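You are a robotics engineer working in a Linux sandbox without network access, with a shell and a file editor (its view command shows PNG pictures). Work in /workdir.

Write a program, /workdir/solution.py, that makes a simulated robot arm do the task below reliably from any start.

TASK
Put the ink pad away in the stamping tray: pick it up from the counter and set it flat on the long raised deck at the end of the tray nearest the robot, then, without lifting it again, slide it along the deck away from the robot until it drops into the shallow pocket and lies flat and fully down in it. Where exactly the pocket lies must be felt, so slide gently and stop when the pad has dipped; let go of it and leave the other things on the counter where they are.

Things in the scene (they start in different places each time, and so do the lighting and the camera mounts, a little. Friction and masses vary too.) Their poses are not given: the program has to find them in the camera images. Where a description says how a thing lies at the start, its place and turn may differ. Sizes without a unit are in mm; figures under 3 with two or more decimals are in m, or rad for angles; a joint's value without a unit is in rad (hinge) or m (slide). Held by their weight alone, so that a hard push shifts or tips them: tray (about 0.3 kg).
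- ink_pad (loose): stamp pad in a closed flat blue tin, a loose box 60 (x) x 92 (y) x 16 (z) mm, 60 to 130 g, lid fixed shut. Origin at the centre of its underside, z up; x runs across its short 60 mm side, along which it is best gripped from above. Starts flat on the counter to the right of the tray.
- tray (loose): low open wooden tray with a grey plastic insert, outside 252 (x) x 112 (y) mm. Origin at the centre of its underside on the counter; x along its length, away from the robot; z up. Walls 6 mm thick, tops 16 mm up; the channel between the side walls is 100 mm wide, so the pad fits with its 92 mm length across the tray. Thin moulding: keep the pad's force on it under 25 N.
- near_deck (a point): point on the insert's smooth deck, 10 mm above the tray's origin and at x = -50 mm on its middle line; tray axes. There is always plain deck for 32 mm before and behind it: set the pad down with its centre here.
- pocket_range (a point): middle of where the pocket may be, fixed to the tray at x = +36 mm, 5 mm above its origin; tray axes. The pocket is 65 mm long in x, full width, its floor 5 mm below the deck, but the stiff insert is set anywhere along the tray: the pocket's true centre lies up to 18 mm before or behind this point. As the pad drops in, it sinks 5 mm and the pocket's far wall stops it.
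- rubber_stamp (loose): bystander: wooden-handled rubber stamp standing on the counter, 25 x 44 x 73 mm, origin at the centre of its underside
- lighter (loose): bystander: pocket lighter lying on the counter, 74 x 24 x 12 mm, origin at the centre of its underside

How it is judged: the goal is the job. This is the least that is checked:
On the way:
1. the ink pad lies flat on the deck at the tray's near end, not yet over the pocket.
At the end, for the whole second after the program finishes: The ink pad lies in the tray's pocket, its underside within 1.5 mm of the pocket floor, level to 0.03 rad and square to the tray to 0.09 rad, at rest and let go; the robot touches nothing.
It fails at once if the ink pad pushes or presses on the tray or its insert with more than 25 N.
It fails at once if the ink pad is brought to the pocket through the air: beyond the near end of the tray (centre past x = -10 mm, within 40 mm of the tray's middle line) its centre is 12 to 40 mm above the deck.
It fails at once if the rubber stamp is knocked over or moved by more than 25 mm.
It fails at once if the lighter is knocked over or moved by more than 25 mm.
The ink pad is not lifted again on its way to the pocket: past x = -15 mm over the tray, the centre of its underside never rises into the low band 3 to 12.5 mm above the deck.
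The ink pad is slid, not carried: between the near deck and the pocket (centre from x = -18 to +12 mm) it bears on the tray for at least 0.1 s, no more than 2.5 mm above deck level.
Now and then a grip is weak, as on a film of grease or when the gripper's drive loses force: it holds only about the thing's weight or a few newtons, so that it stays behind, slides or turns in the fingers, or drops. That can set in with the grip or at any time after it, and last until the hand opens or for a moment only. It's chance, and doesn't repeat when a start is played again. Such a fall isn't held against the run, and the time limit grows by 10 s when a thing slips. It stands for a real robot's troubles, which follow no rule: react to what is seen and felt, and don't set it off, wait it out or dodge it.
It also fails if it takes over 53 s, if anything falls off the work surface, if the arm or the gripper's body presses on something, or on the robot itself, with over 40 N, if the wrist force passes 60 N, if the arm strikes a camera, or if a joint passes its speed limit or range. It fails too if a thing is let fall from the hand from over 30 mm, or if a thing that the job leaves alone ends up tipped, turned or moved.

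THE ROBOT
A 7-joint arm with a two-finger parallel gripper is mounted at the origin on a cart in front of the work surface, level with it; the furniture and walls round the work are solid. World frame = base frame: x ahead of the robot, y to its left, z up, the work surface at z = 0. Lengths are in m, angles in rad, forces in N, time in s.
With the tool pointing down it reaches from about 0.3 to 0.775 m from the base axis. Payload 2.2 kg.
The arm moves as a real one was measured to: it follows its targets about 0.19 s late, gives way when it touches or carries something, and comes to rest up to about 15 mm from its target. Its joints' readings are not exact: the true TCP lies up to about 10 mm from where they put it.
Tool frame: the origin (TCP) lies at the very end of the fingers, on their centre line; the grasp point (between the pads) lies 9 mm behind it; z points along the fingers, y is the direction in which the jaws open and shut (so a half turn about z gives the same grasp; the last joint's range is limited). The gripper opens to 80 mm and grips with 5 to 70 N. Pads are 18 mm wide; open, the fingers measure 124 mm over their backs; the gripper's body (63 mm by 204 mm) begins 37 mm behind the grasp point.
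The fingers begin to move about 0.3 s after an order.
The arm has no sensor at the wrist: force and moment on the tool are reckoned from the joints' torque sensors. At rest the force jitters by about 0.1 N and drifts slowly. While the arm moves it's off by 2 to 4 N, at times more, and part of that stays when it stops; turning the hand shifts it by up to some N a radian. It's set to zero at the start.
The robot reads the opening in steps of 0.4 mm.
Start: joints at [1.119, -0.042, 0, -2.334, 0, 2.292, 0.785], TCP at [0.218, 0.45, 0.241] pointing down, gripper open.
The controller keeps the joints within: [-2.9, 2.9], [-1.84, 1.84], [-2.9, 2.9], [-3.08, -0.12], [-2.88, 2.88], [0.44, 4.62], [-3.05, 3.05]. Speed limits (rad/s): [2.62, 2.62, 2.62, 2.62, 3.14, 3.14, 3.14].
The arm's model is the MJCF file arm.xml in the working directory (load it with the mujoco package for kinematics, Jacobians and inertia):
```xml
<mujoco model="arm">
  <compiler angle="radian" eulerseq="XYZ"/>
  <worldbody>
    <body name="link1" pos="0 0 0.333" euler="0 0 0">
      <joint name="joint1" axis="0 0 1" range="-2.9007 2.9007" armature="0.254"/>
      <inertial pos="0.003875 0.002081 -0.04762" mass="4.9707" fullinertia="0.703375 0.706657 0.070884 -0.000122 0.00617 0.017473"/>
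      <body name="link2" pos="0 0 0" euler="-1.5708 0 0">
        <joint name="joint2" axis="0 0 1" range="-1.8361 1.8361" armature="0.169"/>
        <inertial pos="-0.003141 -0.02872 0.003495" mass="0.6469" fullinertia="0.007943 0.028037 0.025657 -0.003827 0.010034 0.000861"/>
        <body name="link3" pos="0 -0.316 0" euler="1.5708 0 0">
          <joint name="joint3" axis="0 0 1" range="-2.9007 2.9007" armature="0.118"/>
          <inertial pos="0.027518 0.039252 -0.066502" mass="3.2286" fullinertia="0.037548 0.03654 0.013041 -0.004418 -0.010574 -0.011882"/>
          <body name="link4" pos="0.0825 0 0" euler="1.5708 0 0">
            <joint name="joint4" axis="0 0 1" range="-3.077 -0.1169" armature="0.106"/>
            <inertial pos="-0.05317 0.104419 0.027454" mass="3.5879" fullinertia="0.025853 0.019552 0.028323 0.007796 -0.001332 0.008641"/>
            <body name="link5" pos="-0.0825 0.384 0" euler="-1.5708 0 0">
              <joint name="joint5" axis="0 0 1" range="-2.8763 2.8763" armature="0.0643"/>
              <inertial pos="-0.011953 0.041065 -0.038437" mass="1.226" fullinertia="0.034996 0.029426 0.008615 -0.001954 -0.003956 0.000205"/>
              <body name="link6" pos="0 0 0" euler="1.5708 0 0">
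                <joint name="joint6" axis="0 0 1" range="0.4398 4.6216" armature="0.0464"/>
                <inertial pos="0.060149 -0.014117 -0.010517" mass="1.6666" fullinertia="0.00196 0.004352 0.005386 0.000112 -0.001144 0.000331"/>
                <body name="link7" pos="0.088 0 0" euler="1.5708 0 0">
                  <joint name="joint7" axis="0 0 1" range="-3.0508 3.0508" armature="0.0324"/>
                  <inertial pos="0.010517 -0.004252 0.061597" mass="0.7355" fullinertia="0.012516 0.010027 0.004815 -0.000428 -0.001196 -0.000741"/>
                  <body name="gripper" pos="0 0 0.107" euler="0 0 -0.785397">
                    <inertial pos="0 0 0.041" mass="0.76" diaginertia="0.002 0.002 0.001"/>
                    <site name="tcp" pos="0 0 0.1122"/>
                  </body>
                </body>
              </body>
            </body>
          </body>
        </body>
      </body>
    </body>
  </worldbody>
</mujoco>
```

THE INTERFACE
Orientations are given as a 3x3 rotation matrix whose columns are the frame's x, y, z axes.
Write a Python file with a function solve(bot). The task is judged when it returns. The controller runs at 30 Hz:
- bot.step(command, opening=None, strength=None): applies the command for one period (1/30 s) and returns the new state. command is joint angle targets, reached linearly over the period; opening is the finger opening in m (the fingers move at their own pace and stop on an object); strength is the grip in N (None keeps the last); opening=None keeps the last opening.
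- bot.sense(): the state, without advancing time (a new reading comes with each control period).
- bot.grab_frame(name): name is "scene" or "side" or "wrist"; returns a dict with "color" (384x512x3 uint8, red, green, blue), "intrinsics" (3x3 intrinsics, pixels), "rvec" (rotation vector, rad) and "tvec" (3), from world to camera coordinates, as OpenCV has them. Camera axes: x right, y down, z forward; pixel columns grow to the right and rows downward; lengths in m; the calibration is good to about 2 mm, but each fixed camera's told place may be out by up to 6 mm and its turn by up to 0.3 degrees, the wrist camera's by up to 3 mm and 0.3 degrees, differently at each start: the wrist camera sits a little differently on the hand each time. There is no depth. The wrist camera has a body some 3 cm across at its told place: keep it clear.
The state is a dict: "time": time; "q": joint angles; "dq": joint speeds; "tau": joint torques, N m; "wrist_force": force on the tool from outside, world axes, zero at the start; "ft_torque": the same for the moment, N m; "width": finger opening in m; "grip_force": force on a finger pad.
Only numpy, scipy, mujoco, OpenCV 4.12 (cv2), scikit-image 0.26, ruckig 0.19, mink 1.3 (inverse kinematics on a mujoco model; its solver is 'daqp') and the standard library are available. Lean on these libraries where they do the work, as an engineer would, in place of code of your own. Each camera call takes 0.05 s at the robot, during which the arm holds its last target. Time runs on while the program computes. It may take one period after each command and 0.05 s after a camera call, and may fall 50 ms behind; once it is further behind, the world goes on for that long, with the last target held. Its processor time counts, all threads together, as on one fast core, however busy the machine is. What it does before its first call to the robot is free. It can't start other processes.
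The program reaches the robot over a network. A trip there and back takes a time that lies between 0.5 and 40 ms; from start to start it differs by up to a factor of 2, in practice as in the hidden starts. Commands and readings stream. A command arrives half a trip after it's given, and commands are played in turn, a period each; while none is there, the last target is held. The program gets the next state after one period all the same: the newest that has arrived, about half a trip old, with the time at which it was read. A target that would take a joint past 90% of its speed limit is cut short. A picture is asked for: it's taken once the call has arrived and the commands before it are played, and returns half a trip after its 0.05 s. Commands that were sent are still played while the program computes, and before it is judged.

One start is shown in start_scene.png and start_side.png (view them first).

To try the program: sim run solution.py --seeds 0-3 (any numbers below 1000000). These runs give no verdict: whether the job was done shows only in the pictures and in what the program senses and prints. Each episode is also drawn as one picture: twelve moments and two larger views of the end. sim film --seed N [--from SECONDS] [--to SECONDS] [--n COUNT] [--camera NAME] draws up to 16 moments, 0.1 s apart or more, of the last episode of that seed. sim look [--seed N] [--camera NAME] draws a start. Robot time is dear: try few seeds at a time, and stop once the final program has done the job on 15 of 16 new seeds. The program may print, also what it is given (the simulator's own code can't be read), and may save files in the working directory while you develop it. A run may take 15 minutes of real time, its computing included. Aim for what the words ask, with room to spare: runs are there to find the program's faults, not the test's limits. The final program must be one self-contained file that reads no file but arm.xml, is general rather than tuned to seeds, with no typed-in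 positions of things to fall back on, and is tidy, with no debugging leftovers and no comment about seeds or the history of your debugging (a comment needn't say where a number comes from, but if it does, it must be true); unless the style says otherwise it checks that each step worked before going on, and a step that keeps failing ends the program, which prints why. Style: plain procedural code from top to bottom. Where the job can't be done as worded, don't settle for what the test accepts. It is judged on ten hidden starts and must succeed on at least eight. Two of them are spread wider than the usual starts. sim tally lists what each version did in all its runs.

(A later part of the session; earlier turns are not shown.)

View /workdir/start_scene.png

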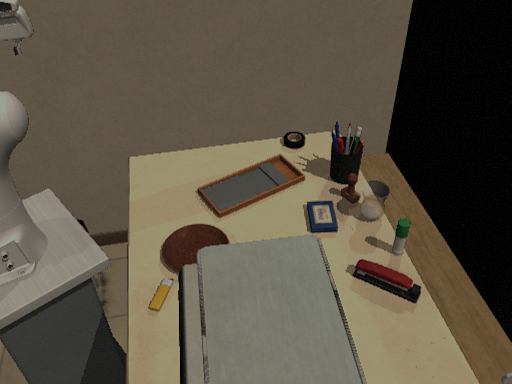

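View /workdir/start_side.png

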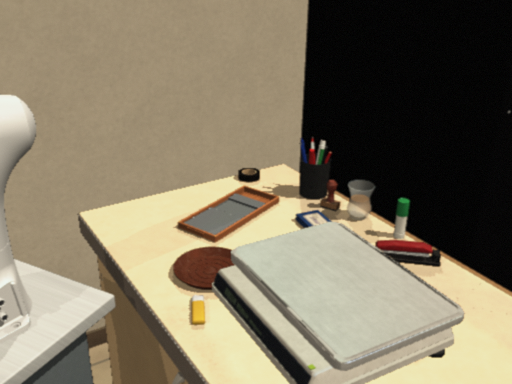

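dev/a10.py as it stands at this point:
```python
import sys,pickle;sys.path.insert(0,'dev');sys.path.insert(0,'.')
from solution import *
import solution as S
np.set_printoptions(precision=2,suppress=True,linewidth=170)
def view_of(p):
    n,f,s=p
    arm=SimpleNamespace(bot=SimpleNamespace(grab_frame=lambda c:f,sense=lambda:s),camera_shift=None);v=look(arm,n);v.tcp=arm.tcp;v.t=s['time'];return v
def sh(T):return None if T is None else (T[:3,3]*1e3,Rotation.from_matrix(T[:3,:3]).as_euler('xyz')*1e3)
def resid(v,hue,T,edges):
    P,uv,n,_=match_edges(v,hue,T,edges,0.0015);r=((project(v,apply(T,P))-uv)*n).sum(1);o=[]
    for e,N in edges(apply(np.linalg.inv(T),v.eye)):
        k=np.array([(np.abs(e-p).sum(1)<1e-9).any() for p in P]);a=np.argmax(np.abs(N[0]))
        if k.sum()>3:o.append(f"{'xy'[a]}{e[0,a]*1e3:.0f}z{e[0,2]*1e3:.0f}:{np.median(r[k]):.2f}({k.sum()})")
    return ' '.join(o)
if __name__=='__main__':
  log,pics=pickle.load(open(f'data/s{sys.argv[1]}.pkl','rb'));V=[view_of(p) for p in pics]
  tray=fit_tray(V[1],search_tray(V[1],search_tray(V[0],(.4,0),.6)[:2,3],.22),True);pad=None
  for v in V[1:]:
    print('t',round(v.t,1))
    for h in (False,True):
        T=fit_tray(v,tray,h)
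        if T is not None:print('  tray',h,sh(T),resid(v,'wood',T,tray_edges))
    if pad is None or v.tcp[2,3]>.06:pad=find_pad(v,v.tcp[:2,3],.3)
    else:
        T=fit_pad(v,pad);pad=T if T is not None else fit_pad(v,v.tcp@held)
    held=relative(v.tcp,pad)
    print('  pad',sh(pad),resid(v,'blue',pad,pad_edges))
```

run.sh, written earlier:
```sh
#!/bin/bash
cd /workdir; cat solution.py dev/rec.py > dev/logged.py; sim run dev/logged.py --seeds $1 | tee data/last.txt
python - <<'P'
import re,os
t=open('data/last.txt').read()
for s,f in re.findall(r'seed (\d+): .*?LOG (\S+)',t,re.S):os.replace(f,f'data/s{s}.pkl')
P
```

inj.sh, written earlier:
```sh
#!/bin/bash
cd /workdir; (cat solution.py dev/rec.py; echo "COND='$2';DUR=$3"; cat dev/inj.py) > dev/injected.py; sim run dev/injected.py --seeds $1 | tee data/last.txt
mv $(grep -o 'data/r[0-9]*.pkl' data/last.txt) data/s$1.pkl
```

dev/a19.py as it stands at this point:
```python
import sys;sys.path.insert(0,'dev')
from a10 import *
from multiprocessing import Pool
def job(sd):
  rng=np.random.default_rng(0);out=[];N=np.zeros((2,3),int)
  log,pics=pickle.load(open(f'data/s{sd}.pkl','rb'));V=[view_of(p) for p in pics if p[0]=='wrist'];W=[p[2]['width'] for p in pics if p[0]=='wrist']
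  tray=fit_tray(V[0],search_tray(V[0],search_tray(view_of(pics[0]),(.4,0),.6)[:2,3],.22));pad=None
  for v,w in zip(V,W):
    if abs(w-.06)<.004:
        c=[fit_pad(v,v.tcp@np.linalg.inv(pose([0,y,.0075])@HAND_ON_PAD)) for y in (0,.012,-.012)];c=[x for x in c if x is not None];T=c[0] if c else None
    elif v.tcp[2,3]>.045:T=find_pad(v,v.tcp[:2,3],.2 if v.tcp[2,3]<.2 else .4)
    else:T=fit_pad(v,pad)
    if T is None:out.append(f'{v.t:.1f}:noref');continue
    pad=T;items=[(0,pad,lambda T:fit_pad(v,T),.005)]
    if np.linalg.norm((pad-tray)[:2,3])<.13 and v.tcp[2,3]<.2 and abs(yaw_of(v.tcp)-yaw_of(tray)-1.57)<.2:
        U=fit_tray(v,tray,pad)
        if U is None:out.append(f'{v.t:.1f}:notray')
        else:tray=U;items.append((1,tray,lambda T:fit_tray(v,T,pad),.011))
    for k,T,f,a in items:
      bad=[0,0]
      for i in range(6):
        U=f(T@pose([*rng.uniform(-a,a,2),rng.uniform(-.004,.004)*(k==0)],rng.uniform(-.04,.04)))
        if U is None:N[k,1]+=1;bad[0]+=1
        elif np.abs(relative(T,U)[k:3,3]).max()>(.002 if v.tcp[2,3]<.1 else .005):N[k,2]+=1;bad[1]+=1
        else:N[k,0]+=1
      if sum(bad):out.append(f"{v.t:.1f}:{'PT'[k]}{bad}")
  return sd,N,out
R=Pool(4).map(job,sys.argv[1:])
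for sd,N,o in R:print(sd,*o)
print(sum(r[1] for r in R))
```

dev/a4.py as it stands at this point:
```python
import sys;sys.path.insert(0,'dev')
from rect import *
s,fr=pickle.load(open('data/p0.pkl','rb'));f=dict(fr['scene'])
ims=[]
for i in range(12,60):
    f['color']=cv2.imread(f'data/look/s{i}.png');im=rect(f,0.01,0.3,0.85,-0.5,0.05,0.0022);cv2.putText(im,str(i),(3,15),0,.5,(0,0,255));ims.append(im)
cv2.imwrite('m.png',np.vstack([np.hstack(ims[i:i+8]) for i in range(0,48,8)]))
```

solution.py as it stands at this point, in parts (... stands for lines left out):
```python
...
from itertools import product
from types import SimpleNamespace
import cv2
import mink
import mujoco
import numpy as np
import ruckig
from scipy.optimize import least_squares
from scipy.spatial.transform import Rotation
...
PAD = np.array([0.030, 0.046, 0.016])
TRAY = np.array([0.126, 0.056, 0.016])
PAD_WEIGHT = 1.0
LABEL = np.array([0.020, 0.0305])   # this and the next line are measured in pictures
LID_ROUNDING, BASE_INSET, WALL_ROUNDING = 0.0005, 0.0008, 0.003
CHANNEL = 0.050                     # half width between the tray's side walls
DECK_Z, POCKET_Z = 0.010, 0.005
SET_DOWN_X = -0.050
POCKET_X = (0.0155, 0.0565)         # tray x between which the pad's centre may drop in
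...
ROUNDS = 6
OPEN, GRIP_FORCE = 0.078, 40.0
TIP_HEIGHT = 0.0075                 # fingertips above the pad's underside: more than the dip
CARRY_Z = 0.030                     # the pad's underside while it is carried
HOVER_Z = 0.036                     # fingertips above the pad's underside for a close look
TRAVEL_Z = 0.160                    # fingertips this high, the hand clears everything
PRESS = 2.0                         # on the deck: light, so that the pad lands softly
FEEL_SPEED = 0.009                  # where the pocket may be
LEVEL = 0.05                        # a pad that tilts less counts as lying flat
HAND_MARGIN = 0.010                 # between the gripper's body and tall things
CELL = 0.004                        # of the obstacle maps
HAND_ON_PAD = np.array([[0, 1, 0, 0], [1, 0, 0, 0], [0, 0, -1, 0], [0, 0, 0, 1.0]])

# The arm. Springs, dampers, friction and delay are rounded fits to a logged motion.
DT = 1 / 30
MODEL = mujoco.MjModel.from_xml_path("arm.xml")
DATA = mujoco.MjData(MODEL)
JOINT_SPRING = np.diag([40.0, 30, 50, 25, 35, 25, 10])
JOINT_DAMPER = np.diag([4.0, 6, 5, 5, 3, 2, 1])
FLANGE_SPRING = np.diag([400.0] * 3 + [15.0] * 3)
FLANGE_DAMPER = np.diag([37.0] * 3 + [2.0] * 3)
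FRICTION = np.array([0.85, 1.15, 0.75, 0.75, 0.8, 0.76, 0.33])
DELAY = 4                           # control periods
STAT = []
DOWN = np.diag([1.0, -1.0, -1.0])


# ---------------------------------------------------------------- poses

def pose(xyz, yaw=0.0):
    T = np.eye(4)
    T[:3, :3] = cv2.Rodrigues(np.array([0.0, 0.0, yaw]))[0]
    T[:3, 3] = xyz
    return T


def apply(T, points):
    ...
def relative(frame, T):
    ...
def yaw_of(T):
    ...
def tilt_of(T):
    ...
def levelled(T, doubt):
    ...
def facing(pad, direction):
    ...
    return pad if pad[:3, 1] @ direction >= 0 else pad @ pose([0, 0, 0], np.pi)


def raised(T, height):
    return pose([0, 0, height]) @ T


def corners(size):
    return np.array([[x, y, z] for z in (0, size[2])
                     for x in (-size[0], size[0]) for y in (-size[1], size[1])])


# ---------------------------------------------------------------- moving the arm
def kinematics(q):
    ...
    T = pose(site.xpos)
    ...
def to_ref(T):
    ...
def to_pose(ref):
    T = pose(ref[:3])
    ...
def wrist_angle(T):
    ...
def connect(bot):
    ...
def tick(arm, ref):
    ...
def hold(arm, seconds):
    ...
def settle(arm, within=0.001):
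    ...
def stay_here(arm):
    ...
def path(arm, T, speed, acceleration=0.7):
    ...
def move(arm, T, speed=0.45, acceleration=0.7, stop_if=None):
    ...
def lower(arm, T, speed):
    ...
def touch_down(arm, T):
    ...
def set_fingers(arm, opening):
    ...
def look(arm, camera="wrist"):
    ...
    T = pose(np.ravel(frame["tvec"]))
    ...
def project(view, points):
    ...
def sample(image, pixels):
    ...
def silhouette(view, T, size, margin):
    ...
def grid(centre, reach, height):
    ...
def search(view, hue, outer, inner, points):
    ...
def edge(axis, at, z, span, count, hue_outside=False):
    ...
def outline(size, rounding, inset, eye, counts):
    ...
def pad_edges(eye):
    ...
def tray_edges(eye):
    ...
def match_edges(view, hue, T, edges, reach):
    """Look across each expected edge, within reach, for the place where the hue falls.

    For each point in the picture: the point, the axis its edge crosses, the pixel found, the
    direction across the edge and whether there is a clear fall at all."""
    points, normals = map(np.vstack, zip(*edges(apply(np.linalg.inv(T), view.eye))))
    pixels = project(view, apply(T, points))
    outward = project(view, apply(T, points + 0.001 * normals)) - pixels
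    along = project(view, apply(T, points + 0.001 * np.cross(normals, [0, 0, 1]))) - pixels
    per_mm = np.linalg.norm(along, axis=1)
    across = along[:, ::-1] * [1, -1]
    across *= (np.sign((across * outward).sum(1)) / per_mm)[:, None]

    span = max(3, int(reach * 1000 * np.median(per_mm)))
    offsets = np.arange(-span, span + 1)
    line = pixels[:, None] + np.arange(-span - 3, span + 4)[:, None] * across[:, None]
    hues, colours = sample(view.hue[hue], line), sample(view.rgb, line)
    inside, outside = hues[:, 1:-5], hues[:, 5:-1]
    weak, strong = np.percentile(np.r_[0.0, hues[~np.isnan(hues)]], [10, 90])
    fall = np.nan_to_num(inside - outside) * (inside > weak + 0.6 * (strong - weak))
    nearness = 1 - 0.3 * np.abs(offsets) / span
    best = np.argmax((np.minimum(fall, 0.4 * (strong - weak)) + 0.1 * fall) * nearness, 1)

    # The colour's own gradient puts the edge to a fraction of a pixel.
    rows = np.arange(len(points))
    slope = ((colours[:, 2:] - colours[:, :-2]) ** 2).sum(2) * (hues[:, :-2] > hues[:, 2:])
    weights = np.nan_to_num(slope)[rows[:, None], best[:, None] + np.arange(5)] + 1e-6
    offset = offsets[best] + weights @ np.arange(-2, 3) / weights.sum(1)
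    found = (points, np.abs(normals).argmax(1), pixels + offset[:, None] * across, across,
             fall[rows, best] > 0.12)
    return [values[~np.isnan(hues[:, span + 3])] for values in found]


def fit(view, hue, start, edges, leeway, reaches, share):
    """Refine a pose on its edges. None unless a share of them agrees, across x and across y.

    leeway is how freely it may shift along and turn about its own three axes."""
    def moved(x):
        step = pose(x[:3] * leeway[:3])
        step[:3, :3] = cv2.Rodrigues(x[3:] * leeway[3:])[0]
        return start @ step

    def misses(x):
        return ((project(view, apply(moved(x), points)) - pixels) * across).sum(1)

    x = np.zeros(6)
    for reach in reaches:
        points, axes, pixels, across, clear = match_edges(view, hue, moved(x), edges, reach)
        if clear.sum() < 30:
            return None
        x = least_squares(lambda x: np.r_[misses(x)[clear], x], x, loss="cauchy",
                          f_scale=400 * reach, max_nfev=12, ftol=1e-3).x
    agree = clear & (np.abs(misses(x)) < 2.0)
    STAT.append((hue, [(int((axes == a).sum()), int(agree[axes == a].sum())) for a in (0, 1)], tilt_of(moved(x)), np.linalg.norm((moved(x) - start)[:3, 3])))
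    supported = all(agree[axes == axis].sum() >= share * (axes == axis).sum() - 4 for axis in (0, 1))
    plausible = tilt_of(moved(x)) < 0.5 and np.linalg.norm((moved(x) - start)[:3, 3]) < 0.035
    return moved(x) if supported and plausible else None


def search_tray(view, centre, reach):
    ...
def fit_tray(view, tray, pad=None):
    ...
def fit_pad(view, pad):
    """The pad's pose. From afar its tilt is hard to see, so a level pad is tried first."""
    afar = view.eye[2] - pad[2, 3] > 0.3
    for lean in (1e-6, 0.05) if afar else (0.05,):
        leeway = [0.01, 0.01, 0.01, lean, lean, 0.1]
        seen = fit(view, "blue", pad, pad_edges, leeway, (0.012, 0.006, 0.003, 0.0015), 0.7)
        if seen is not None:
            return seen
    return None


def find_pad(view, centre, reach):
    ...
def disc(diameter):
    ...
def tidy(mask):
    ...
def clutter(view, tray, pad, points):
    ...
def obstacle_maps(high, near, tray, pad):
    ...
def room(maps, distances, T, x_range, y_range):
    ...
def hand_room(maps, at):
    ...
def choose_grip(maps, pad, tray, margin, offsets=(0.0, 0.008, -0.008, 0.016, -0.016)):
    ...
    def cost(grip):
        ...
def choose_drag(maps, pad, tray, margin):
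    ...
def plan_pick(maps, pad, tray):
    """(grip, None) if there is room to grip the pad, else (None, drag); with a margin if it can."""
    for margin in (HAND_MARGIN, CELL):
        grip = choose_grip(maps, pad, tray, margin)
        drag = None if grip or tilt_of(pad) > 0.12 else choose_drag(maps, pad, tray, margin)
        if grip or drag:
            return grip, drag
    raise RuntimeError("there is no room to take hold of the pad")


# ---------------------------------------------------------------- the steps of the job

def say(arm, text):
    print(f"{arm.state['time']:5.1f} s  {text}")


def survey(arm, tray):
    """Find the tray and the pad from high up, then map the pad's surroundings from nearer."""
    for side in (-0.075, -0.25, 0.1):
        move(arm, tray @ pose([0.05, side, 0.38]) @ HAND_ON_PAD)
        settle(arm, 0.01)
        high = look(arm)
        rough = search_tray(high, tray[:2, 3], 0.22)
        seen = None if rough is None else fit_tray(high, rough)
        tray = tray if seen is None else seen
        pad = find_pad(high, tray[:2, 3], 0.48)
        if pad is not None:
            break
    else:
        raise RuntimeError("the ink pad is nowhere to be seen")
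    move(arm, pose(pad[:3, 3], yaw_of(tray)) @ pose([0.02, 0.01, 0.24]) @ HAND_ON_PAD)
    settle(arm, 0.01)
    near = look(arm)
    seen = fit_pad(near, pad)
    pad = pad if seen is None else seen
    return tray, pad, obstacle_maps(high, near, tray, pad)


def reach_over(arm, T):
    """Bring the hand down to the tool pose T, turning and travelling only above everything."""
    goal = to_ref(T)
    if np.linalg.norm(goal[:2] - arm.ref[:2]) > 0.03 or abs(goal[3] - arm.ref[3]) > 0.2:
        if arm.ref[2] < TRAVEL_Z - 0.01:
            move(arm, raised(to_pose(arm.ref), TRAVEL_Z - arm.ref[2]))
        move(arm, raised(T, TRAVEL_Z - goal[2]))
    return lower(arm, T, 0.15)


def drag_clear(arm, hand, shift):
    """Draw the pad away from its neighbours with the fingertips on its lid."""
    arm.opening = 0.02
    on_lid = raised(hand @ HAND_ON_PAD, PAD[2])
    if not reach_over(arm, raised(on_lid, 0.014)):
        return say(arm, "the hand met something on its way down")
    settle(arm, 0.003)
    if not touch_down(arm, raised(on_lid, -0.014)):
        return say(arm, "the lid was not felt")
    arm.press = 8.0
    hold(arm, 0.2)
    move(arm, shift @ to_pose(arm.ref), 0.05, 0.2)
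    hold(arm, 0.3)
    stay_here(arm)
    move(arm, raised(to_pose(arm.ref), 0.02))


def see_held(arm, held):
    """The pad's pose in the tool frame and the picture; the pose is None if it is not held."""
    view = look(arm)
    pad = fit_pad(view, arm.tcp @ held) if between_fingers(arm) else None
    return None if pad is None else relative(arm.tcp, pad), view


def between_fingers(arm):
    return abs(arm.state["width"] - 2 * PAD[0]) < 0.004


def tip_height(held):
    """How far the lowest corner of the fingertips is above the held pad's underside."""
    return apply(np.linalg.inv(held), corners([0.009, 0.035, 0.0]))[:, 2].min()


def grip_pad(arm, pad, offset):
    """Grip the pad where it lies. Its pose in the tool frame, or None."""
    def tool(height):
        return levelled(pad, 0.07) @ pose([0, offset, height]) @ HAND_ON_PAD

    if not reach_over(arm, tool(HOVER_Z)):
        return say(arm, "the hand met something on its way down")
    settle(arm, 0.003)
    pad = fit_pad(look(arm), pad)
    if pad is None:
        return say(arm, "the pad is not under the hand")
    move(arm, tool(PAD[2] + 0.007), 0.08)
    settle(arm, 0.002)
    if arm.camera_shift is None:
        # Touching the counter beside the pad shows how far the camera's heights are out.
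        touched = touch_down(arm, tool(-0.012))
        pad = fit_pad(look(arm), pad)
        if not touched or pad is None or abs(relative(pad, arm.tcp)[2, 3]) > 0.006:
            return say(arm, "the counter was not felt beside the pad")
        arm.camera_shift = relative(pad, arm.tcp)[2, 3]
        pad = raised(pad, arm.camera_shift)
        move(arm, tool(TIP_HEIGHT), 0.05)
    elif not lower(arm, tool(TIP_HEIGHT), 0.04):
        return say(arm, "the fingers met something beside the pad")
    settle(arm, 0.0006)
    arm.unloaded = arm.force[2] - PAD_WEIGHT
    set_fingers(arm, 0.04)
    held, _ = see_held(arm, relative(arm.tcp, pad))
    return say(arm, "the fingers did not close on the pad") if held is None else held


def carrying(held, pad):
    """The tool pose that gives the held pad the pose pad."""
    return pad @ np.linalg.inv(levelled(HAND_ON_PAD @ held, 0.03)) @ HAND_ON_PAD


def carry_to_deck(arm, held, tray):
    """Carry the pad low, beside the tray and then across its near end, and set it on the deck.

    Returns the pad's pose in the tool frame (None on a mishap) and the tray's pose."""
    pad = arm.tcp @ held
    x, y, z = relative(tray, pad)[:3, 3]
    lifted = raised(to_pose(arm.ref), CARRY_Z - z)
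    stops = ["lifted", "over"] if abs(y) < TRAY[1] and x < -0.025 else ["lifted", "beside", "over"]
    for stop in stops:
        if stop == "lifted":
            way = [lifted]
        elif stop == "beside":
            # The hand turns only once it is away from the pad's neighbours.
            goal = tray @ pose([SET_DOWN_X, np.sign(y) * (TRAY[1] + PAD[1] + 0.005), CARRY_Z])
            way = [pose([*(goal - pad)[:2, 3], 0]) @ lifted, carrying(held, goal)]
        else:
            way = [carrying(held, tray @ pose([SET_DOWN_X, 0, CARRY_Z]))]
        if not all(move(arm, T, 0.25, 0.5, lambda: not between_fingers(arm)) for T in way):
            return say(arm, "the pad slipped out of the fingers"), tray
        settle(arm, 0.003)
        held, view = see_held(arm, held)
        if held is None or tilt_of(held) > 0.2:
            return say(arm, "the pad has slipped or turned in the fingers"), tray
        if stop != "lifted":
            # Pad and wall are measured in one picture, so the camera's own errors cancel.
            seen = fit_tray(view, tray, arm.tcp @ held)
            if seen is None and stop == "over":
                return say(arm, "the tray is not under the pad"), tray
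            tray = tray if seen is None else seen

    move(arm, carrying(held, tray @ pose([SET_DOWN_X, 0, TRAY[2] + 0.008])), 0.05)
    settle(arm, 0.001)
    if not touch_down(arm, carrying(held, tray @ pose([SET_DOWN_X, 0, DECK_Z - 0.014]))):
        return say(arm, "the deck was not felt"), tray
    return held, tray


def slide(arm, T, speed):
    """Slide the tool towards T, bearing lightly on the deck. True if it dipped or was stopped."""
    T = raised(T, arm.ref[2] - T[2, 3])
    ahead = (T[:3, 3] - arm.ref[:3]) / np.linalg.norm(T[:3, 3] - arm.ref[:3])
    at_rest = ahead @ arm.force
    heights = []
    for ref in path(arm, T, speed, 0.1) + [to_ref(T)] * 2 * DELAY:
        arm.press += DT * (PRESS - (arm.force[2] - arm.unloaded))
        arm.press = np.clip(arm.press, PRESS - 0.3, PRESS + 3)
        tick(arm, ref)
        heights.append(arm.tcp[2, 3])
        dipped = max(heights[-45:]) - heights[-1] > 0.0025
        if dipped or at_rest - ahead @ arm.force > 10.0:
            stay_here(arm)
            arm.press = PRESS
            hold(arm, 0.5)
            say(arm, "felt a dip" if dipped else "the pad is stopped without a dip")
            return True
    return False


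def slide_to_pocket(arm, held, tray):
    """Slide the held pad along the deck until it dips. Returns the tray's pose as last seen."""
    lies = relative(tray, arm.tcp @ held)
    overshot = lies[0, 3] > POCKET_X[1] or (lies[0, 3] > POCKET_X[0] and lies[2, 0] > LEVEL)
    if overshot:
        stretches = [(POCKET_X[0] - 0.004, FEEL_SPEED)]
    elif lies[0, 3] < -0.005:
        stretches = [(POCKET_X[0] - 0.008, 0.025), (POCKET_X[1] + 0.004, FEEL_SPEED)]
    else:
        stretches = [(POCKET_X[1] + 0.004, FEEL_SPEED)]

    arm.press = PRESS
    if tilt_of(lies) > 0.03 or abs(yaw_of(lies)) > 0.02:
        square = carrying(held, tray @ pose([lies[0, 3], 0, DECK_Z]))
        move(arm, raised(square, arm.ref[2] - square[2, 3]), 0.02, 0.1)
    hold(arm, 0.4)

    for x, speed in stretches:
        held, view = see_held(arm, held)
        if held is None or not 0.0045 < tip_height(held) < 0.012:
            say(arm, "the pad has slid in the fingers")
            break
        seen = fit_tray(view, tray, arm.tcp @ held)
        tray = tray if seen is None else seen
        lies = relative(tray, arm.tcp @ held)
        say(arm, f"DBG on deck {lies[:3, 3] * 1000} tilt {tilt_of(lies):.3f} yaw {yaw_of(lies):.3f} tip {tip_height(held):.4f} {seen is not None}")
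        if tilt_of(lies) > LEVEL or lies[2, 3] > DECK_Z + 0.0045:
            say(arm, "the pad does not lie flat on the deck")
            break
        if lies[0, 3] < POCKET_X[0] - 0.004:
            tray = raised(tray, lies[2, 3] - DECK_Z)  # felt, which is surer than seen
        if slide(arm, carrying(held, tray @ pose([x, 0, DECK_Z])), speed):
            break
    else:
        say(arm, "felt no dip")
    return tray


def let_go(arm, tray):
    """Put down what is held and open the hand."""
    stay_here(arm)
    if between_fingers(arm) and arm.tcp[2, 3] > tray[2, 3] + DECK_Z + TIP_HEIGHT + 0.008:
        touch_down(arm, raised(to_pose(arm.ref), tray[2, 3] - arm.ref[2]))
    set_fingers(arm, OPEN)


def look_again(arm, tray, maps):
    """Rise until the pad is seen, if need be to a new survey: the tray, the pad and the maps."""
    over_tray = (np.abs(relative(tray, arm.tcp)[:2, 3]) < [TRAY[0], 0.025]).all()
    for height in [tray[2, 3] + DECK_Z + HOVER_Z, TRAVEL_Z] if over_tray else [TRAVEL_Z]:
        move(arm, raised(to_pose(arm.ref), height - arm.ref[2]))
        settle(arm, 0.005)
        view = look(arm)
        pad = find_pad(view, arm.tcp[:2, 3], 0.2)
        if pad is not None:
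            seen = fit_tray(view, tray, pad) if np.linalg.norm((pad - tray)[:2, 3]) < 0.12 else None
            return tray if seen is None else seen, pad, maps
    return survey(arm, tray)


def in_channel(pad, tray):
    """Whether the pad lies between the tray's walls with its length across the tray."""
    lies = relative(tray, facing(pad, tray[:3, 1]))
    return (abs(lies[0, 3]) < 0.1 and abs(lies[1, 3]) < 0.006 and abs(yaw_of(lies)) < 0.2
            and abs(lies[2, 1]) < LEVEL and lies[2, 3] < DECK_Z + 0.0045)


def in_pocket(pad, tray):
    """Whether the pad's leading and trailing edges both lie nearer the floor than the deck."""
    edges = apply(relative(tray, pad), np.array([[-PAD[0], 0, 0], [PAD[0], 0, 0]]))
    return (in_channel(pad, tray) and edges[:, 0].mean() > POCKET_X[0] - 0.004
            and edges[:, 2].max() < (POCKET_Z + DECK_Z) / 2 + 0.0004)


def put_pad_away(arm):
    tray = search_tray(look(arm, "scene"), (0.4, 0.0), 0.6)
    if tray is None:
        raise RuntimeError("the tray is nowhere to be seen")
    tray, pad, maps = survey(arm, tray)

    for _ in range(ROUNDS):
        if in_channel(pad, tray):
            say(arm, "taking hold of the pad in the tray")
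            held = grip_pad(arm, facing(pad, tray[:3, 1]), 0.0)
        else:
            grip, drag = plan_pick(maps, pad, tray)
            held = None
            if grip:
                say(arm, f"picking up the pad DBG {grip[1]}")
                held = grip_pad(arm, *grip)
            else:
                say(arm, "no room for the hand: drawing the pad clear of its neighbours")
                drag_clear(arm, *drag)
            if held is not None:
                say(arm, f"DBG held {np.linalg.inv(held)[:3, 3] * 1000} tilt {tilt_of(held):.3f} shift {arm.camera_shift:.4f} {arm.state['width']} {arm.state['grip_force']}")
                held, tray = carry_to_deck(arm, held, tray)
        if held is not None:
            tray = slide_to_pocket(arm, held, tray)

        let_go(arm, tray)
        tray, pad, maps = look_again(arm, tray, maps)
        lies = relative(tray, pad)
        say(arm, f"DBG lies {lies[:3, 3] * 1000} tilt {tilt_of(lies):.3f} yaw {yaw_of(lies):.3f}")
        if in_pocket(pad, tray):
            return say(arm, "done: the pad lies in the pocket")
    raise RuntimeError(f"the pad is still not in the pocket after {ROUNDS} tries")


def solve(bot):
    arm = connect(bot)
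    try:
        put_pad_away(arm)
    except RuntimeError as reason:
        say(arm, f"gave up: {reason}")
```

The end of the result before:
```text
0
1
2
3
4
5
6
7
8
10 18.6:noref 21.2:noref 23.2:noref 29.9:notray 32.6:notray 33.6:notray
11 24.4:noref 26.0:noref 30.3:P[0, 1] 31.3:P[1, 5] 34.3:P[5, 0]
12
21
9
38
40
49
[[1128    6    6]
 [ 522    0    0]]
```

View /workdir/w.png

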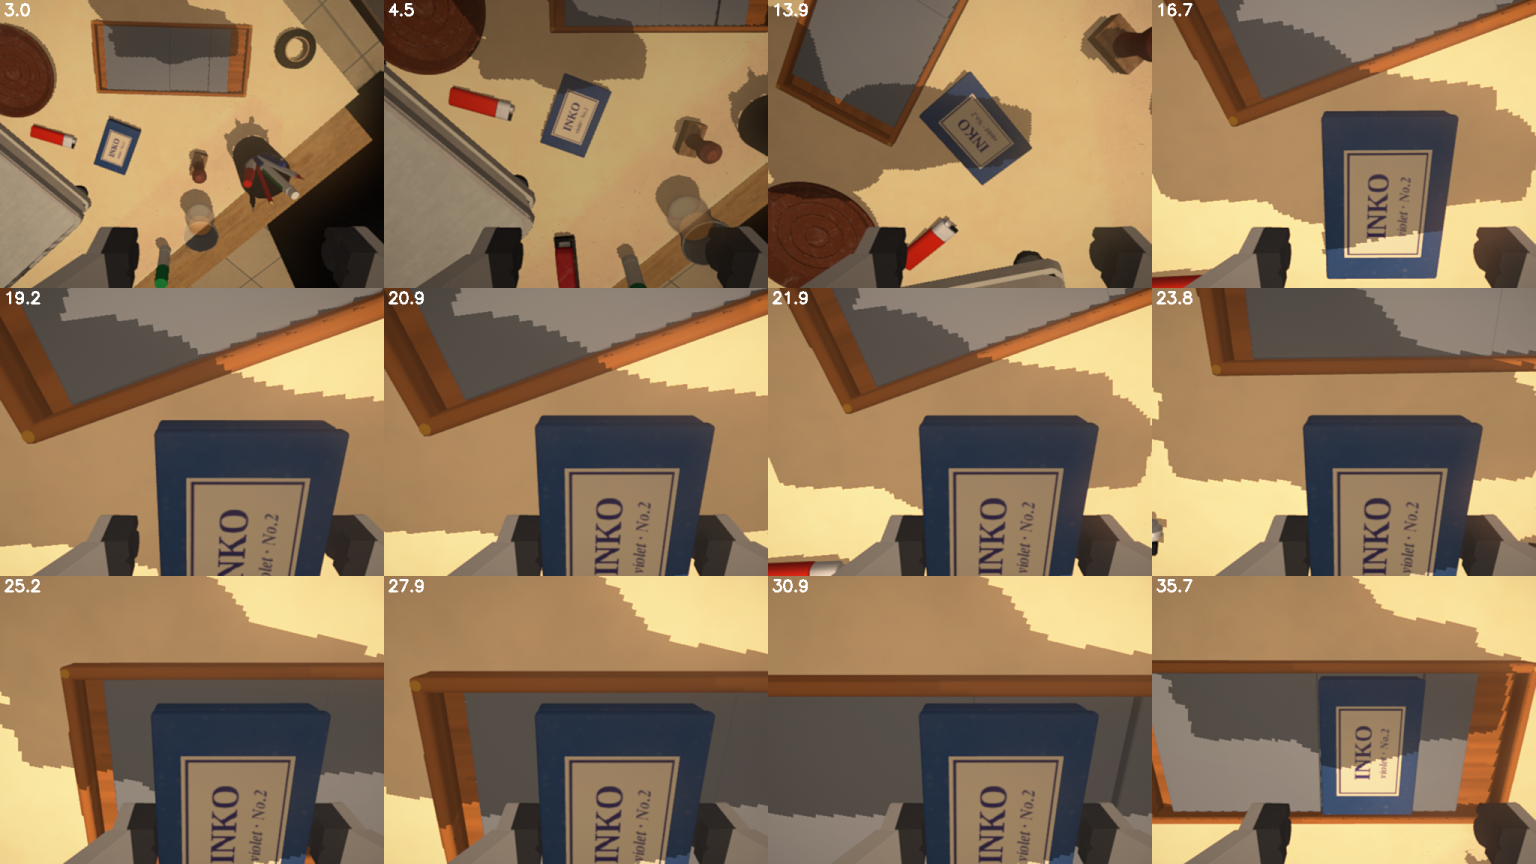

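```bash
cd /workdir; python - <<'E'
s=open('solution.py').read()
def rep(a,b):
    global s
    assert s.count(a)==1,(s.count(a),a);s=s.replace(a,b)
def between(a,b,new):
    global s
    i=s.index(a);j=s.index(b,i);s=s[:i]+new+s[j:]
between("    inside, outside = hues","    # The colour's own",'''    fall = np.nan_to_num(hues[:, 1:-5] - hues[:, 5:-1])

    # Of several falls, a near one wins, and one that starts from the thing's own hue.
    weak, strong = np.percentile(np.r_[0.0, hues[~np.isnan(hues)]], [10, 90])
    own = hues[:, 1:-5] > weak + 0.6 * (strong - weak)
    score = np.minimum(fall, 0.4 * (strong - weak)) + 0.1 * fall
    best = np.argmax(score * np.where(own, 1.0, 0.4) * (1 - 0.3 * np.abs(offsets) / span), 1)

''')
rep("0.0015), 0.7)","0.0015), 0.75)")
rep("fall[rows, best] > 0.12","fall[rows, best] > 0.08")
open('solution.py','w').write(s)
E
OMP_NUM_THREADS=1 python dev/a19.py 0 1 2 3 4 5 6 7 8 10 11 12 21 9 38 40 49 | grep -v '^[0-9]*$'
cat > dev/a20.py <<'E'
import sys;sys.path.insert(0,'dev')
from a10 import *
from multiprocessing import Pool
def glare(p,rng,A):
    n,f,s=p;f=dict(f);y,x=np.mgrid[:384,:512];c=rng.uniform([100,50],[450,330]);g=np.exp(-((x-c[0])**2+(y-c[1])**2)/2/rng.uniform(80,160)**2)
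    lin=(f['color']/255.)**2.2+g[...,None]*(A/255*np.array([1,.85,.55]))**2.2;f['color']=np.clip(lin**(1/2.2)*255+rng.normal(0,1.5,lin.shape),0,255).astype(np.uint8);return view_of((n,f,s))
def job(a):
  sd,A=a;rng=np.random.default_rng(int(sd));N=np.zeros((6,3),int)
  log,pics=pickle.load(open(f'data/s{sd}.pkl','rb'));P=[p for p in pics if p[0]=='wrist'];pad=None
  def cmp(k,T,U,tol,j=0):N[k,1 if U is None else 2 if np.abs(relative(T,U)[j:3,3]).max()>tol else 0]+=1
  t0=search_tray(view_of(pics[0]),(.4,0),.6);cmp(0,t0,search_tray(glare(pics[0],rng,A*.6),(.4,0),.6),.04)
  v=view_of(P[0]);tray=fit_tray(v,search_tray(v,t0[:2,3],.22));g=glare(P[0],rng,A);r=search_tray(g,t0[:2,3],.22);cmp(1,tray,r if r is None else fit_tray(g,r),.006)
  for p in P:
    v=view_of(p);g=glare(p,rng,A)
    if abs(p[2]['width']-.06)<.004:st=v.tcp@np.linalg.inv(pose([0,0,.0075])@HAND_ON_PAD);T=fit_pad(v,st);f=lambda:fit_pad(g,T);k=3
    elif v.tcp[2,3]>.045:r=.2 if v.tcp[2,3]<.2 else .4;T=find_pad(v,v.tcp[:2,3],r);f=lambda:find_pad(g,v.tcp[:2,3],r);k=2
    else:T=fit_pad(v,pad);f=lambda:fit_pad(g,T);k=3
    if T is None:continue
    pad=T;cmp(k,T,f(),.002 if v.tcp[2,3]<.1 else .007)
    if np.linalg.norm((pad-tray)[:2,3])<.13 and v.tcp[2,3]<.2 and abs(yaw_of(v.tcp)-yaw_of(tray)-1.57)<.2:
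        U=fit_tray(v,tray,pad)
        if U is not None:tray=U;cmp(4,U,fit_tray(g,U@pose([.004,.006,0]),pad),.002,1)
  return N[:5]
for A in (60,100,140):print(A,sum(Pool(4).map(job,[(s,A) for s in sys.argv[1:]])).tolist())
E
OMP_NUM_THREADS=1 python dev/a20.py 0 1 2 3 4 5 6 7 8 12 21 9 38 40 49
```

```text
3 26.8:T[1, 0]
10 18.6:noref 21.2:noref 23.2:noref 29.9:notray 32.6:notray 33.6:notray
11 24.4:noref 26.0:noref 36.0:noref
[[1134    0    0]
 [ 515    1    0]]
60 [[15, 0, 0], [15, 0, 0], [56, 0, 0], [93, 0, 0], [66, 0, 0]]
100 [[15, 0, 0], [15, 0, 0], [54, 1, 1], [83, 10, 0], [66, 0, 0]]
140 [[15, 0, 0], [15, 0, 0], [48, 7, 1], [59, 34, 0], [66, 0, 0]]
```

```bash
cd /workdir; python - <<'E'
s=open('solution.py').read()
def rep(a,b):
    global s
    assert s.count(a)==1,(s.count(a),a);s=s.replace(a,b)
rep("STAT = []\n","")
i=s.index("    STAT.append");s=s[:i]+s[s.index("\n",i)+1:]
rep("are rounded fits to a logged motion","are chosen to match a logged motion")
rep('''    raise RuntimeError("there is no room''','''    raise StepFailed("there is no room''')
rep('''

# ---------------------------------------------------------------- poses''','''

class StepFailed(Exception):
    """A step of the job did not work out. The text says why."""


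# ---------------------------------------------------------------- poses''')
rep('''    supported = all(agree[axes == axis].sum() >= share * (axes == axis).sum() - 4 for axis in (0, 1))
''','''    supported = all(agree[axes == a].sum() >= share * (axes == a).sum() - 4 for a in (0, 1))
''')
s=s[:s.index("# ---------------------------------------------------------------- the steps")]+'''# ---------------------------------------------------------------- the steps of the job

def say(arm, text):
    print(f"{arm.state['time']:5.1f} s  {text}")


def survey(arm, scene):
    """Find the tray and the pad from high up, then map the pad's surroundings from nearer."""
    tray_seen = scene.maps is not None
    for side in (-0.075, -0.25, 0.1):
        move(arm, scene.tray @ pose([0.05, side, 0.38]) @ HAND_ON_PAD)
        settle(arm, 0.01)
        high = look(arm)
        rough = search_tray(high, scene.tray[:2, 3], 0.22)
        tray = None if rough is None else fit_tray(high, rough)
        if tray is not None:
            scene.tray, tray_seen = tray, True
        pad = find_pad(high, scene.tray[:2, 3], 0.48)
        if tray_seen and pad is not None:
            break
    else:
        raise StepFailed(f"the wrist camera cannot find the {'ink pad' if tray_seen else 'tray'}")

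    move(arm, pose(pad[:3, 3], yaw_of(scene.tray)) @ pose([0.02, 0.01, 0.24]) @ HAND_ON_PAD)
    settle(arm, 0.01)
    near = look(arm)
    nearer = fit_pad(near, pad)
    scene.pad = pad if nearer is None else nearer
    scene.maps = obstacle_maps(high, near, scene.tray, scene.pad)


def update_tray(scene, view, pad):
    """Measure the tray in a picture that also shows the pad. False if it is not recognised.

    Taken from one picture, the two poses share the camera's errors, which so cancel."""
    tray = fit_tray(view, scene.tray, pad)
    if tray is not None:
        scene.tray = tray
    return tray is not None


def reach_over(arm, T):
    """Bring the hand down to the tool pose T, turning and travelling only above everything."""
    goal = to_ref(T)
    if np.linalg.norm(goal[:2] - arm.ref[:2]) > 0.03 or abs(goal[3] - arm.ref[3]) > 0.2:
        if arm.ref[2] < TRAVEL_Z - 0.01:
            move(arm, at_height(to_pose(arm.ref), TRAVEL_Z))
        move(arm, at_height(T, TRAVEL_Z))
    if not lower(arm, T, 0.15):
        raise StepFailed("the hand met something on its way down")
    settle(arm, 0.003)


def drag_clear(arm, hand, shift):
    """Draw the pad away from its neighbours with the fingertips on its lid."""
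    arm.opening = 0.02
    on_lid = raised(hand @ HAND_ON_PAD, PAD[2])
    reach_over(arm, raised(on_lid, 0.014))
    if not touch_down(arm, raised(on_lid, -0.014)):
        raise StepFailed("the lid was not felt")
    arm.press = 8.0
    hold(arm, 0.2)
    move(arm, shift @ to_pose(arm.ref), 0.05, 0.2)
    hold(arm, 0.3)
    stay_here(arm)
    move(arm, raised(to_pose(arm.ref), 0.02))


def between_fingers(arm):
    return abs(arm.state["width"] - 2 * PAD[0]) < 0.004


def see_held(arm, held):
    """Measure the pad's pose in the tool frame anew. Returns it and the picture."""
    view = look(arm)
    pad = fit_pad(view, arm.tcp @ held) if between_fingers(arm) else None
    if pad is None:
        raise StepFailed("the pad is not in the fingers as it should be")
    return relative(arm.tcp, pad), view


def grip_pad(arm, pad, offset):
    """Grip the pad where it lies, offset along its length. Returns its pose in the tool frame."""
    def tool(height):
        return levelled(pad, 0.07) @ pose([0, offset, height]) @ HAND_ON_PAD

    reach_over(arm, tool(HOVER_Z))
    pad = fit_pad(look(arm), pad)
    if pad is None:
        raise StepFailed("the pad is not seen under the hand")
    move(arm, tool(PAD[2] + 0.007), 0.08)
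    settle(arm, 0.002)
    if arm.camera_shift is None:
        # Touching the counter beside the pad shows how far the camera's heights are out.
        touched = touch_down(arm, tool(-0.012))
        pad = fit_pad(look(arm), pad)
        if not touched or pad is None or abs(relative(pad, arm.tcp)[2, 3]) > 0.007:
            raise StepFailed("the counter was not felt beside the pad")
        arm.camera_shift = relative(pad, arm.tcp)[2, 3]
        pad = raised(pad, arm.camera_shift)
        move(arm, tool(TIP_HEIGHT), 0.05)
    elif not lower(arm, tool(TIP_HEIGHT), 0.04):
        raise StepFailed("the fingers met something beside the pad")
    settle(arm, 0.0006)
    arm.unloaded = arm.force[2] - PAD_WEIGHT
    set_fingers(arm, 0.04)
    return see_held(arm, relative(arm.tcp, pad))[0]


def carrying(held, pad):
    """The tool pose that gives the held pad the pose pad."""
    return pad @ np.linalg.inv(levelled(HAND_ON_PAD @ held, 0.03)) @ HAND_ON_PAD


def carry(arm, held, *way):
    """Carry the pad along a way of tool poses, then check the hold. Returns it and the picture."""
    for T in way:
        if not move(arm, T, 0.25, 0.5, stop_if=lambda: not between_fingers(arm)):
            raise StepFailed("the pad slipped out of the fingers")
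    settle(arm, 0.003)
    held, view = see_held(arm, held)
    if tilt_of(held) > 0.2:
        raise StepFailed("the pad has turned in the fingers")
    return held, view


def carry_to_deck(arm, scene, held):
    """Carry the pad low, beside the tray and then across its near end, and set it on the deck."""
    def on_tray(y, z):
        return scene.tray @ pose([SET_DOWN_X, y, z])

    x, y, z = relative(scene.tray, arm.tcp @ held)[:3, 3]
    held, _ = carry(arm, held, raised(to_pose(arm.ref), CARRY_Z - z))

    if abs(y) > TRAY[1] or x > -0.025:
        # The hand keeps its heading until it is at a place with room to turn.
        for distance in (0.107, 0.080, 0.055):
            beside = on_tray(np.sign(y) * distance, CARRY_Z)
            if room(scene.maps, scene.maps.tall, beside, (0, 0), (0, 0)) > 0.107 + HAND_MARGIN:
                break
        shift = pose([*(beside - arm.tcp @ held)[:2, 3], 0])
        held, view = carry(arm, held, shift @ to_pose(arm.ref), carrying(held, beside))
        update_tray(scene, view, arm.tcp @ held)

    held, view = carry(arm, held, carrying(held, on_tray(0, CARRY_Z)))
    if not update_tray(scene, view, arm.tcp @ held):
        raise StepFailed("the tray is not seen under the pad")
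    move(arm, carrying(held, on_tray(0, TRAY[2] + 0.008)), 0.05)
    settle(arm, 0.001)
    if not touch_down(arm, carrying(held, on_tray(0, DECK_Z - 0.014))):
        raise StepFailed("the deck was not felt")
    return held


def slide(arm, T, speed):
    """Slide the tool towards T, bearing lightly on the deck. True if it dipped, and stopped."""
    T = at_height(T, arm.ref[2])
    ahead = (T[:3, 3] - arm.ref[:3]) / np.linalg.norm(T[:3, 3] - arm.ref[:3])
    at_rest, highest = ahead @ arm.force, arm.tcp[2, 3]
    for ref in path(arm, T, speed, 0.1) + [to_ref(T)] * 2 * DELAY:
        arm.press += DT * (PRESS - (arm.force[2] - arm.unloaded))
        arm.press = np.clip(arm.press, PRESS - 0.3, PRESS + 3)
        tick(arm, ref)
        highest = max(highest, arm.tcp[2, 3])
        if highest - arm.tcp[2, 3] > (DECK_Z - POCKET_Z) / 2:
            stay_here(arm)
            arm.press = PRESS
            hold(arm, 0.5)
            return True
        if at_rest - ahead @ arm.force > 10.0:
            raise StepFailed("the pad was stopped without a dip")
    return False


def slide_to_pocket(arm, scene, held):
    """Slide the held pad along the deck until it dips: briskly at first, then feeling its way."""
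    lies = relative(scene.tray, arm.tcp @ held)
    x, nose_up = lies[0, 3], lies[2, 0] > LEVEL
    stretches = [(POCKET_X[1] + 0.004, FEEL_SPEED)]
    if x < -0.005:
        stretches.insert(0, (POCKET_X[0] - 0.008, 0.025))
    elif x > POCKET_X[1] or (x > POCKET_X[0] and nose_up):
        stretches = [(POCKET_X[0] - 0.004, FEEL_SPEED)]  # it is past the pocket already

    arm.press = PRESS
    if tilt_of(lies) > 0.03 or abs(yaw_of(lies)) > 0.02:
        square = carrying(held, scene.tray @ pose([x, 0, DECK_Z]))
        move(arm, at_height(square, arm.ref[2]), 0.02, 0.1)
    hold(arm, 0.4)

    for goal, speed in stretches:
        held, view = see_held(arm, held)
        lowest_tip = apply(np.linalg.inv(held), corners([0.009, 0.035, 0.0]))[:, 2].min()
        if not 0.0045 < lowest_tip < 0.012:
            raise StepFailed("the pad has slid in the fingers")
        update_tray(scene, view, arm.tcp @ held)
        lies = relative(scene.tray, arm.tcp @ held)
        if tilt_of(lies) > LEVEL or lies[2, 3] > DECK_Z + 0.0045:
            raise StepFailed("the pad does not lie flat on the deck")
        if lies[0, 3] < POCKET_X[0] - 0.004:
            scene.tray = raised(scene.tray, lies[2, 3] - DECK_Z)  # the deck's height, as felt
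        if slide(arm, carrying(held, scene.tray @ pose([goal, 0, DECK_Z])), speed):
            say(arm, "felt a dip")
            return
    raise StepFailed("no dip was felt")


def let_go(arm, scene):
    """Put down what is held and open the hand."""
    stay_here(arm)
    counter = scene.tray[2, 3]
    if between_fingers(arm) and arm.tcp[2, 3] > counter + DECK_Z + PAD[2]:
        touch_down(arm, at_height(to_pose(arm.ref), counter))
    set_fingers(arm, OPEN)


def look_again(arm, scene):
    """Rise until the pad is seen, if need be to a new survey."""
    heights = [TRAVEL_Z]
    if (np.abs(relative(scene.tray, arm.tcp)[:2, 3]) < [TRAY[0], 0.025]).all():
        heights.insert(0, scene.tray[2, 3] + DECK_Z + HOVER_Z)
    for height in heights:
        move(arm, at_height(to_pose(arm.ref), height))
        settle(arm, 0.005)
        view = look(arm)
        scene.pad = find_pad(view, arm.tcp[:2, 3], 0.2)
        if scene.pad is not None:
            if np.linalg.norm((scene.pad - scene.tray)[:2, 3]) < 0.1:
                update_tray(scene, view, scene.pad)
            return
    survey(arm, scene)


def in_channel(scene):
    """Whether the pad lies between the tray's walls with its length across the tray."""
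    lies = relative(scene.tray, facing(scene.pad, scene.tray[:3, 1]))
    return (abs(lies[0, 3]) < 0.1 and abs(lies[1, 3]) < 0.006 and abs(yaw_of(lies)) < 0.2
            and abs(lies[2, 1]) < LEVEL and lies[2, 3] < DECK_Z + 0.0045)


def in_pocket(scene):
    """Whether the pad's leading and trailing edges both lie down at the pocket's floor."""
    edges = apply(relative(scene.tray, scene.pad), np.array([[-PAD[0], 0, 0], [PAD[0], 0, 0]]))
    return (in_channel(scene) and edges[:, 0].mean() > POCKET_X[0] - 0.004
            and edges[:, 2].max() < POCKET_Z + 0.003)


def advance(arm, scene):
    """Take the pad from where it lies as far towards the pocket as one hold allows."""
    if in_channel(scene):
        say(arm, "the pad is in the tray but not in the pocket: taking hold of it again")
        held = grip_pad(arm, facing(scene.pad, scene.tray[:3, 1]), 0.0)
    else:
        grip, drag = plan_pick(scene.maps, scene.pad, scene.tray)
        if drag:
            say(arm, "no room for the hand: drawing the pad clear of its neighbours")
            drag_clear(arm, *drag)
            return
        say(arm, "picking up the pad")
        held = carry_to_deck(arm, scene, grip_pad(arm, *grip))
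        say(arm, "the pad is set down")
    slide_to_pocket(arm, scene, held)


def solve(bot):
    arm = connect(bot)
    scene = SimpleNamespace(tray=None, pad=None, maps=None)
    try:
        scene.tray = search_tray(look(arm, "scene"), (0.4, 0.0), 0.6)  # all the arm's reach ahead
        if scene.tray is None:
            raise StepFailed("the scene camera cannot find the tray")
        survey(arm, scene)
        for _ in range(ROUNDS):
            try:
                advance(arm, scene)
            except StepFailed as reason:
                say(arm, reason)
            let_go(arm, scene)
            look_again(arm, scene)
            if in_pocket(scene):
                lies = relative(scene.tray, scene.pad)
                say(arm, f"done: the pad lies in the pocket at x = {1000 * lies[0, 3]:.0f} mm, "
                         f"{1000 * (DECK_Z - lies[2, 3]):.1f} mm below the deck")
                return
        raise StepFailed(f"the pad is still not in the pocket after {ROUNDS} rounds")
    except StepFailed as reason:
        say(arm, f"gave up: {reason}")
'''
rep('''def corners(size):''','''def at_height(T, z):
    return raised(T, z - T[2, 3])


def corners(size):''')
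open('solution.py','w').write(s)
E
awk 'length>100' solution.py; sed -n 1,75p solution.py; for s in $(seq 60 139); do f=$(sim look --seed $s | sed 's/picture: //'); mv $f data/look/s$s.png; done
cat > dev/a21.py <<'E'
import sys;sys.path.insert(0,'dev')
from a10 import *
p=pickle.load(open('data/s0.pkl','rb'))[1][0];o=[]
for i in range(140):
    f=dict(p[1]);f['color']=cv2.imread(f'data/look/s{i}.png')[...,::-1];T=search_tray(view_of((p[0],f,p[2])),(.4,0),.6);o.append([*T[:2,3],yaw_of(T)])
o=np.array(o);np.set_printoptions(precision=3);print(o.min(0),o.max(0),o.argmin(0),o.argmax(0))
E
python dev/a21.py
```

```text
"""Put the ink pad away: pick it up, set it on the tray's deck and slide it into the pocket.

The job runs in rounds. A round starts from where the pad is seen to lie and ends with the hand
open and a fresh look, so a pad that slipped or fell is simply taken up again from where it is.

Lengths are in m, angles in rad, forces in N. Poses are 4x4 matrices in the frame of the joint
readings. The pad's y axis is always taken to point to the wrist camera's side of the hand.
"""
from itertools import product
from types import SimpleNamespace

import cv2
import mink
import mujoco
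import numpy as np
import ruckig
from scipy.optimize import least_squares
from scipy.spatial.transform import Rotation

# The things: half length in x, half length in y, height.
PAD = np.array([0.030, 0.046, 0.016])
TRAY = np.array([0.126, 0.056, 0.016])
PAD_WEIGHT = 1.0
LABEL = np.array([0.020, 0.0305])   # this and the next line are measured in pictures
LID_ROUNDING, BASE_INSET, WALL_ROUNDING = 0.0005, 0.0008, 0.003
CHANNEL = 0.050                     # half width between the tray's side walls
DECK_Z, POCKET_Z = 0.010, 0.005
SET_DOWN_X = -0.050
POCKET_X = (0.0155, 0.0565)         # tray x between which the pad's centre may drop in

# The job.
ROUNDS = 6
OPEN, GRIP_FORCE = 0.078, 40.0
TIP_HEIGHT = 0.0075                 # fingertips above the pad's underside: more than the dip
CARRY_Z = 0.030                     # the pad's underside while it is carried
HOVER_Z = 0.036                     # fingertips above the pad's underside for a close look
TRAVEL_Z = 0.160                    # fingertips this high, the hand clears everything
PRESS = 2.0                         # on the deck: light, so that the pad lands softly
FEEL_SPEED = 0.009                  # where the pocket may be
LEVEL = 0.05                        # a pad that tilts less counts as lying flat
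HAND_MARGIN = 0.010                 # between the gripper's body and tall things
CELL = 0.004                        # of the obstacle maps
HAND_ON_PAD = np.array([[0, 1, 0, 0], [1, 0, 0, 0], [0, 0, -1, 0], [0, 0, 0, 1.0]])

# The arm. Springs, dampers, friction and delay are chosen to match a logged motion.
DT = 1 / 30
MODEL = mujoco.MjModel.from_xml_path("arm.xml")
DATA = mujoco.MjData(MODEL)
JOINT_SPRING = np.diag([40.0, 30, 50, 25, 35, 25, 10])
JOINT_DAMPER = np.diag([4.0, 6, 5, 5, 3, 2, 1])
FLANGE_SPRING = np.diag([400.0] * 3 + [15.0] * 3)
FLANGE_DAMPER = np.diag([37.0] * 3 + [2.0] * 3)
FRICTION = np.array([0.85, 1.15, 0.75, 0.75, 0.8, 0.76, 0.33])
DELAY = 4                           # control periods
DOWN = np.diag([1.0, -1.0, -1.0])


class StepFailed(Exception):
    """A step of the job did not work out. The text says why."""


# ---------------------------------------------------------------- poses

def pose(xyz, yaw=0.0):
    T = np.eye(4)
    T[:3, :3] = cv2.Rodrigues(np.array([0.0, 0.0, yaw]))[0]
    T[:3, 3] = xyz
    return T


def apply(T, points):
    return points @ T[:3, :3].T + T[:3, 3]


def relative(frame, T):
[ 0.416 -0.3   -0.384] [ 0.576 -0.056  0.244] [127  70  11] [ 0 42 35]
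```

```bash
cd /workdir; python - <<'E'
s=open('solution.py').read()
def rep(a,b):
    global s
    assert s.count(a)==1,(s.count(a),a);s=s.replace(a,b)
rep("def grip_pad(arm, pad, offset):","def grip_pad(arm, scene, pad, offset):")
rep("        pad = raised(pad, arm.camera_shift)\n","        pad, scene.tray = raised(pad, arm.camera_shift), raised(scene.tray, arm.camera_shift)\n")
rep("grip_pad(arm, facing(","grip_pad(arm, scene, facing(");rep("grip_pad(arm, *grip)","grip_pad(arm, scene, *grip)")
rep("PAD_WEIGHT = 1.0\n","PAD_WEIGHT = 1.0                    # roughly\n")
open('solution.py','w').write(s)
E
dev/run.sh 70; dev/run.sh 38; dev/run.sh 9; dev/inj.sh 13 "-101<y<-60 and z>30 and abs(np.sin(arm.ref[3]-yaw_of(_T[0])-np.pi/2))<.02 and abs(x+50)<3" 0.3
```

```text
seed 70: ran (31.2 s, 0.33 s of it while the program computed)
  peaks (forces smoothed over 0.04 s; joint_speed as a share of its limit): {'wrist_N': 4.62, 'joint_speed': 0.53}
  printed:
      4.6 s  picking up the pad
     20.1 s  the pad is set down
     28.2 s  felt a dip
     29.9 s  done: the pad lies in the pocket at x = 43 mm, 5.1 mm below the deck
    LOG data/r914774.pkl
    raw peak Fz while sliding 4.2
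seed 70 drawn, picture: /workdir/pics/film_24_70.png
1 run
seed 38: ran (40.89 s, 0.5 s of it while the program computed)
  peaks (forces smoothed over 0.04 s; joint_speed as a share of its limit): {'wrist_N': 9.8, 'joint_speed': 0.49}
  printed:
      4.7 s  no room for the hand: drawing the pad clear of its neighbours
     14.3 s  picking up the pad
     28.7 s  the pad is set down
     37.9 s  felt a dip
     39.5 s  done: the pad lies in the pocket at x = 50 mm, 4.0 mm below the deck
    LOG data/r568197.pkl
    raw peak Fz while sliding 11.6
seed 38 drawn, picture: /workdir/pics/film_25_38.png
1 run
seed 9: ran (30.18 s, 0.33 s of it while the program computed)
  peaks (forces smoothed over 0.04 s; joint_speed as a share of its limit): {'wrist_N': 6.09, 'joint_speed': 0.53}
  printed:
      4.3 s  picking up the pad
     18.8 s  the pad is set down
     27.2 s  felt a dip
     28.8 s  done: the pad lies in the pocket at x = 58 mm, 4.4 mm below the deck
    LOG data/r468095.pkl
    raw peak Fz while sliding 5.2
seed 9 drawn, picture: /workdir/pics/film_26_9.png
1 run
seed 13: ran (38.61 s, 0.85 s of it while the program computed)
  peaks (forces smoothed over 0.04 s; joint_speed as a share of its limit): {'wrist_N': 5.03, 'joint_speed': 0.47}
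  printed:
      4.4 s  picking up the pad
    INJECT at 16.0 -49.269744879521184 -61.98222724241182 37.206082801099306
     16.8 s  the pad slipped out of the fingers
     19.8 s  there is no room to take hold of the pad
     23.2 s  there is no room to take hold of the pad
     26.8 s  there is no room to take hold of the pad
     30.3 s  there is no room to take hold of the pad
     33.8 s  there is no room to take hold of the pad
     37.3 s  gave up: the pad is still not in the pocket after 6 rounds
    LOG data/r584755.pkl
seed 13 drawn, picture: /workdir/pics/film_27_13.png
1 run
```

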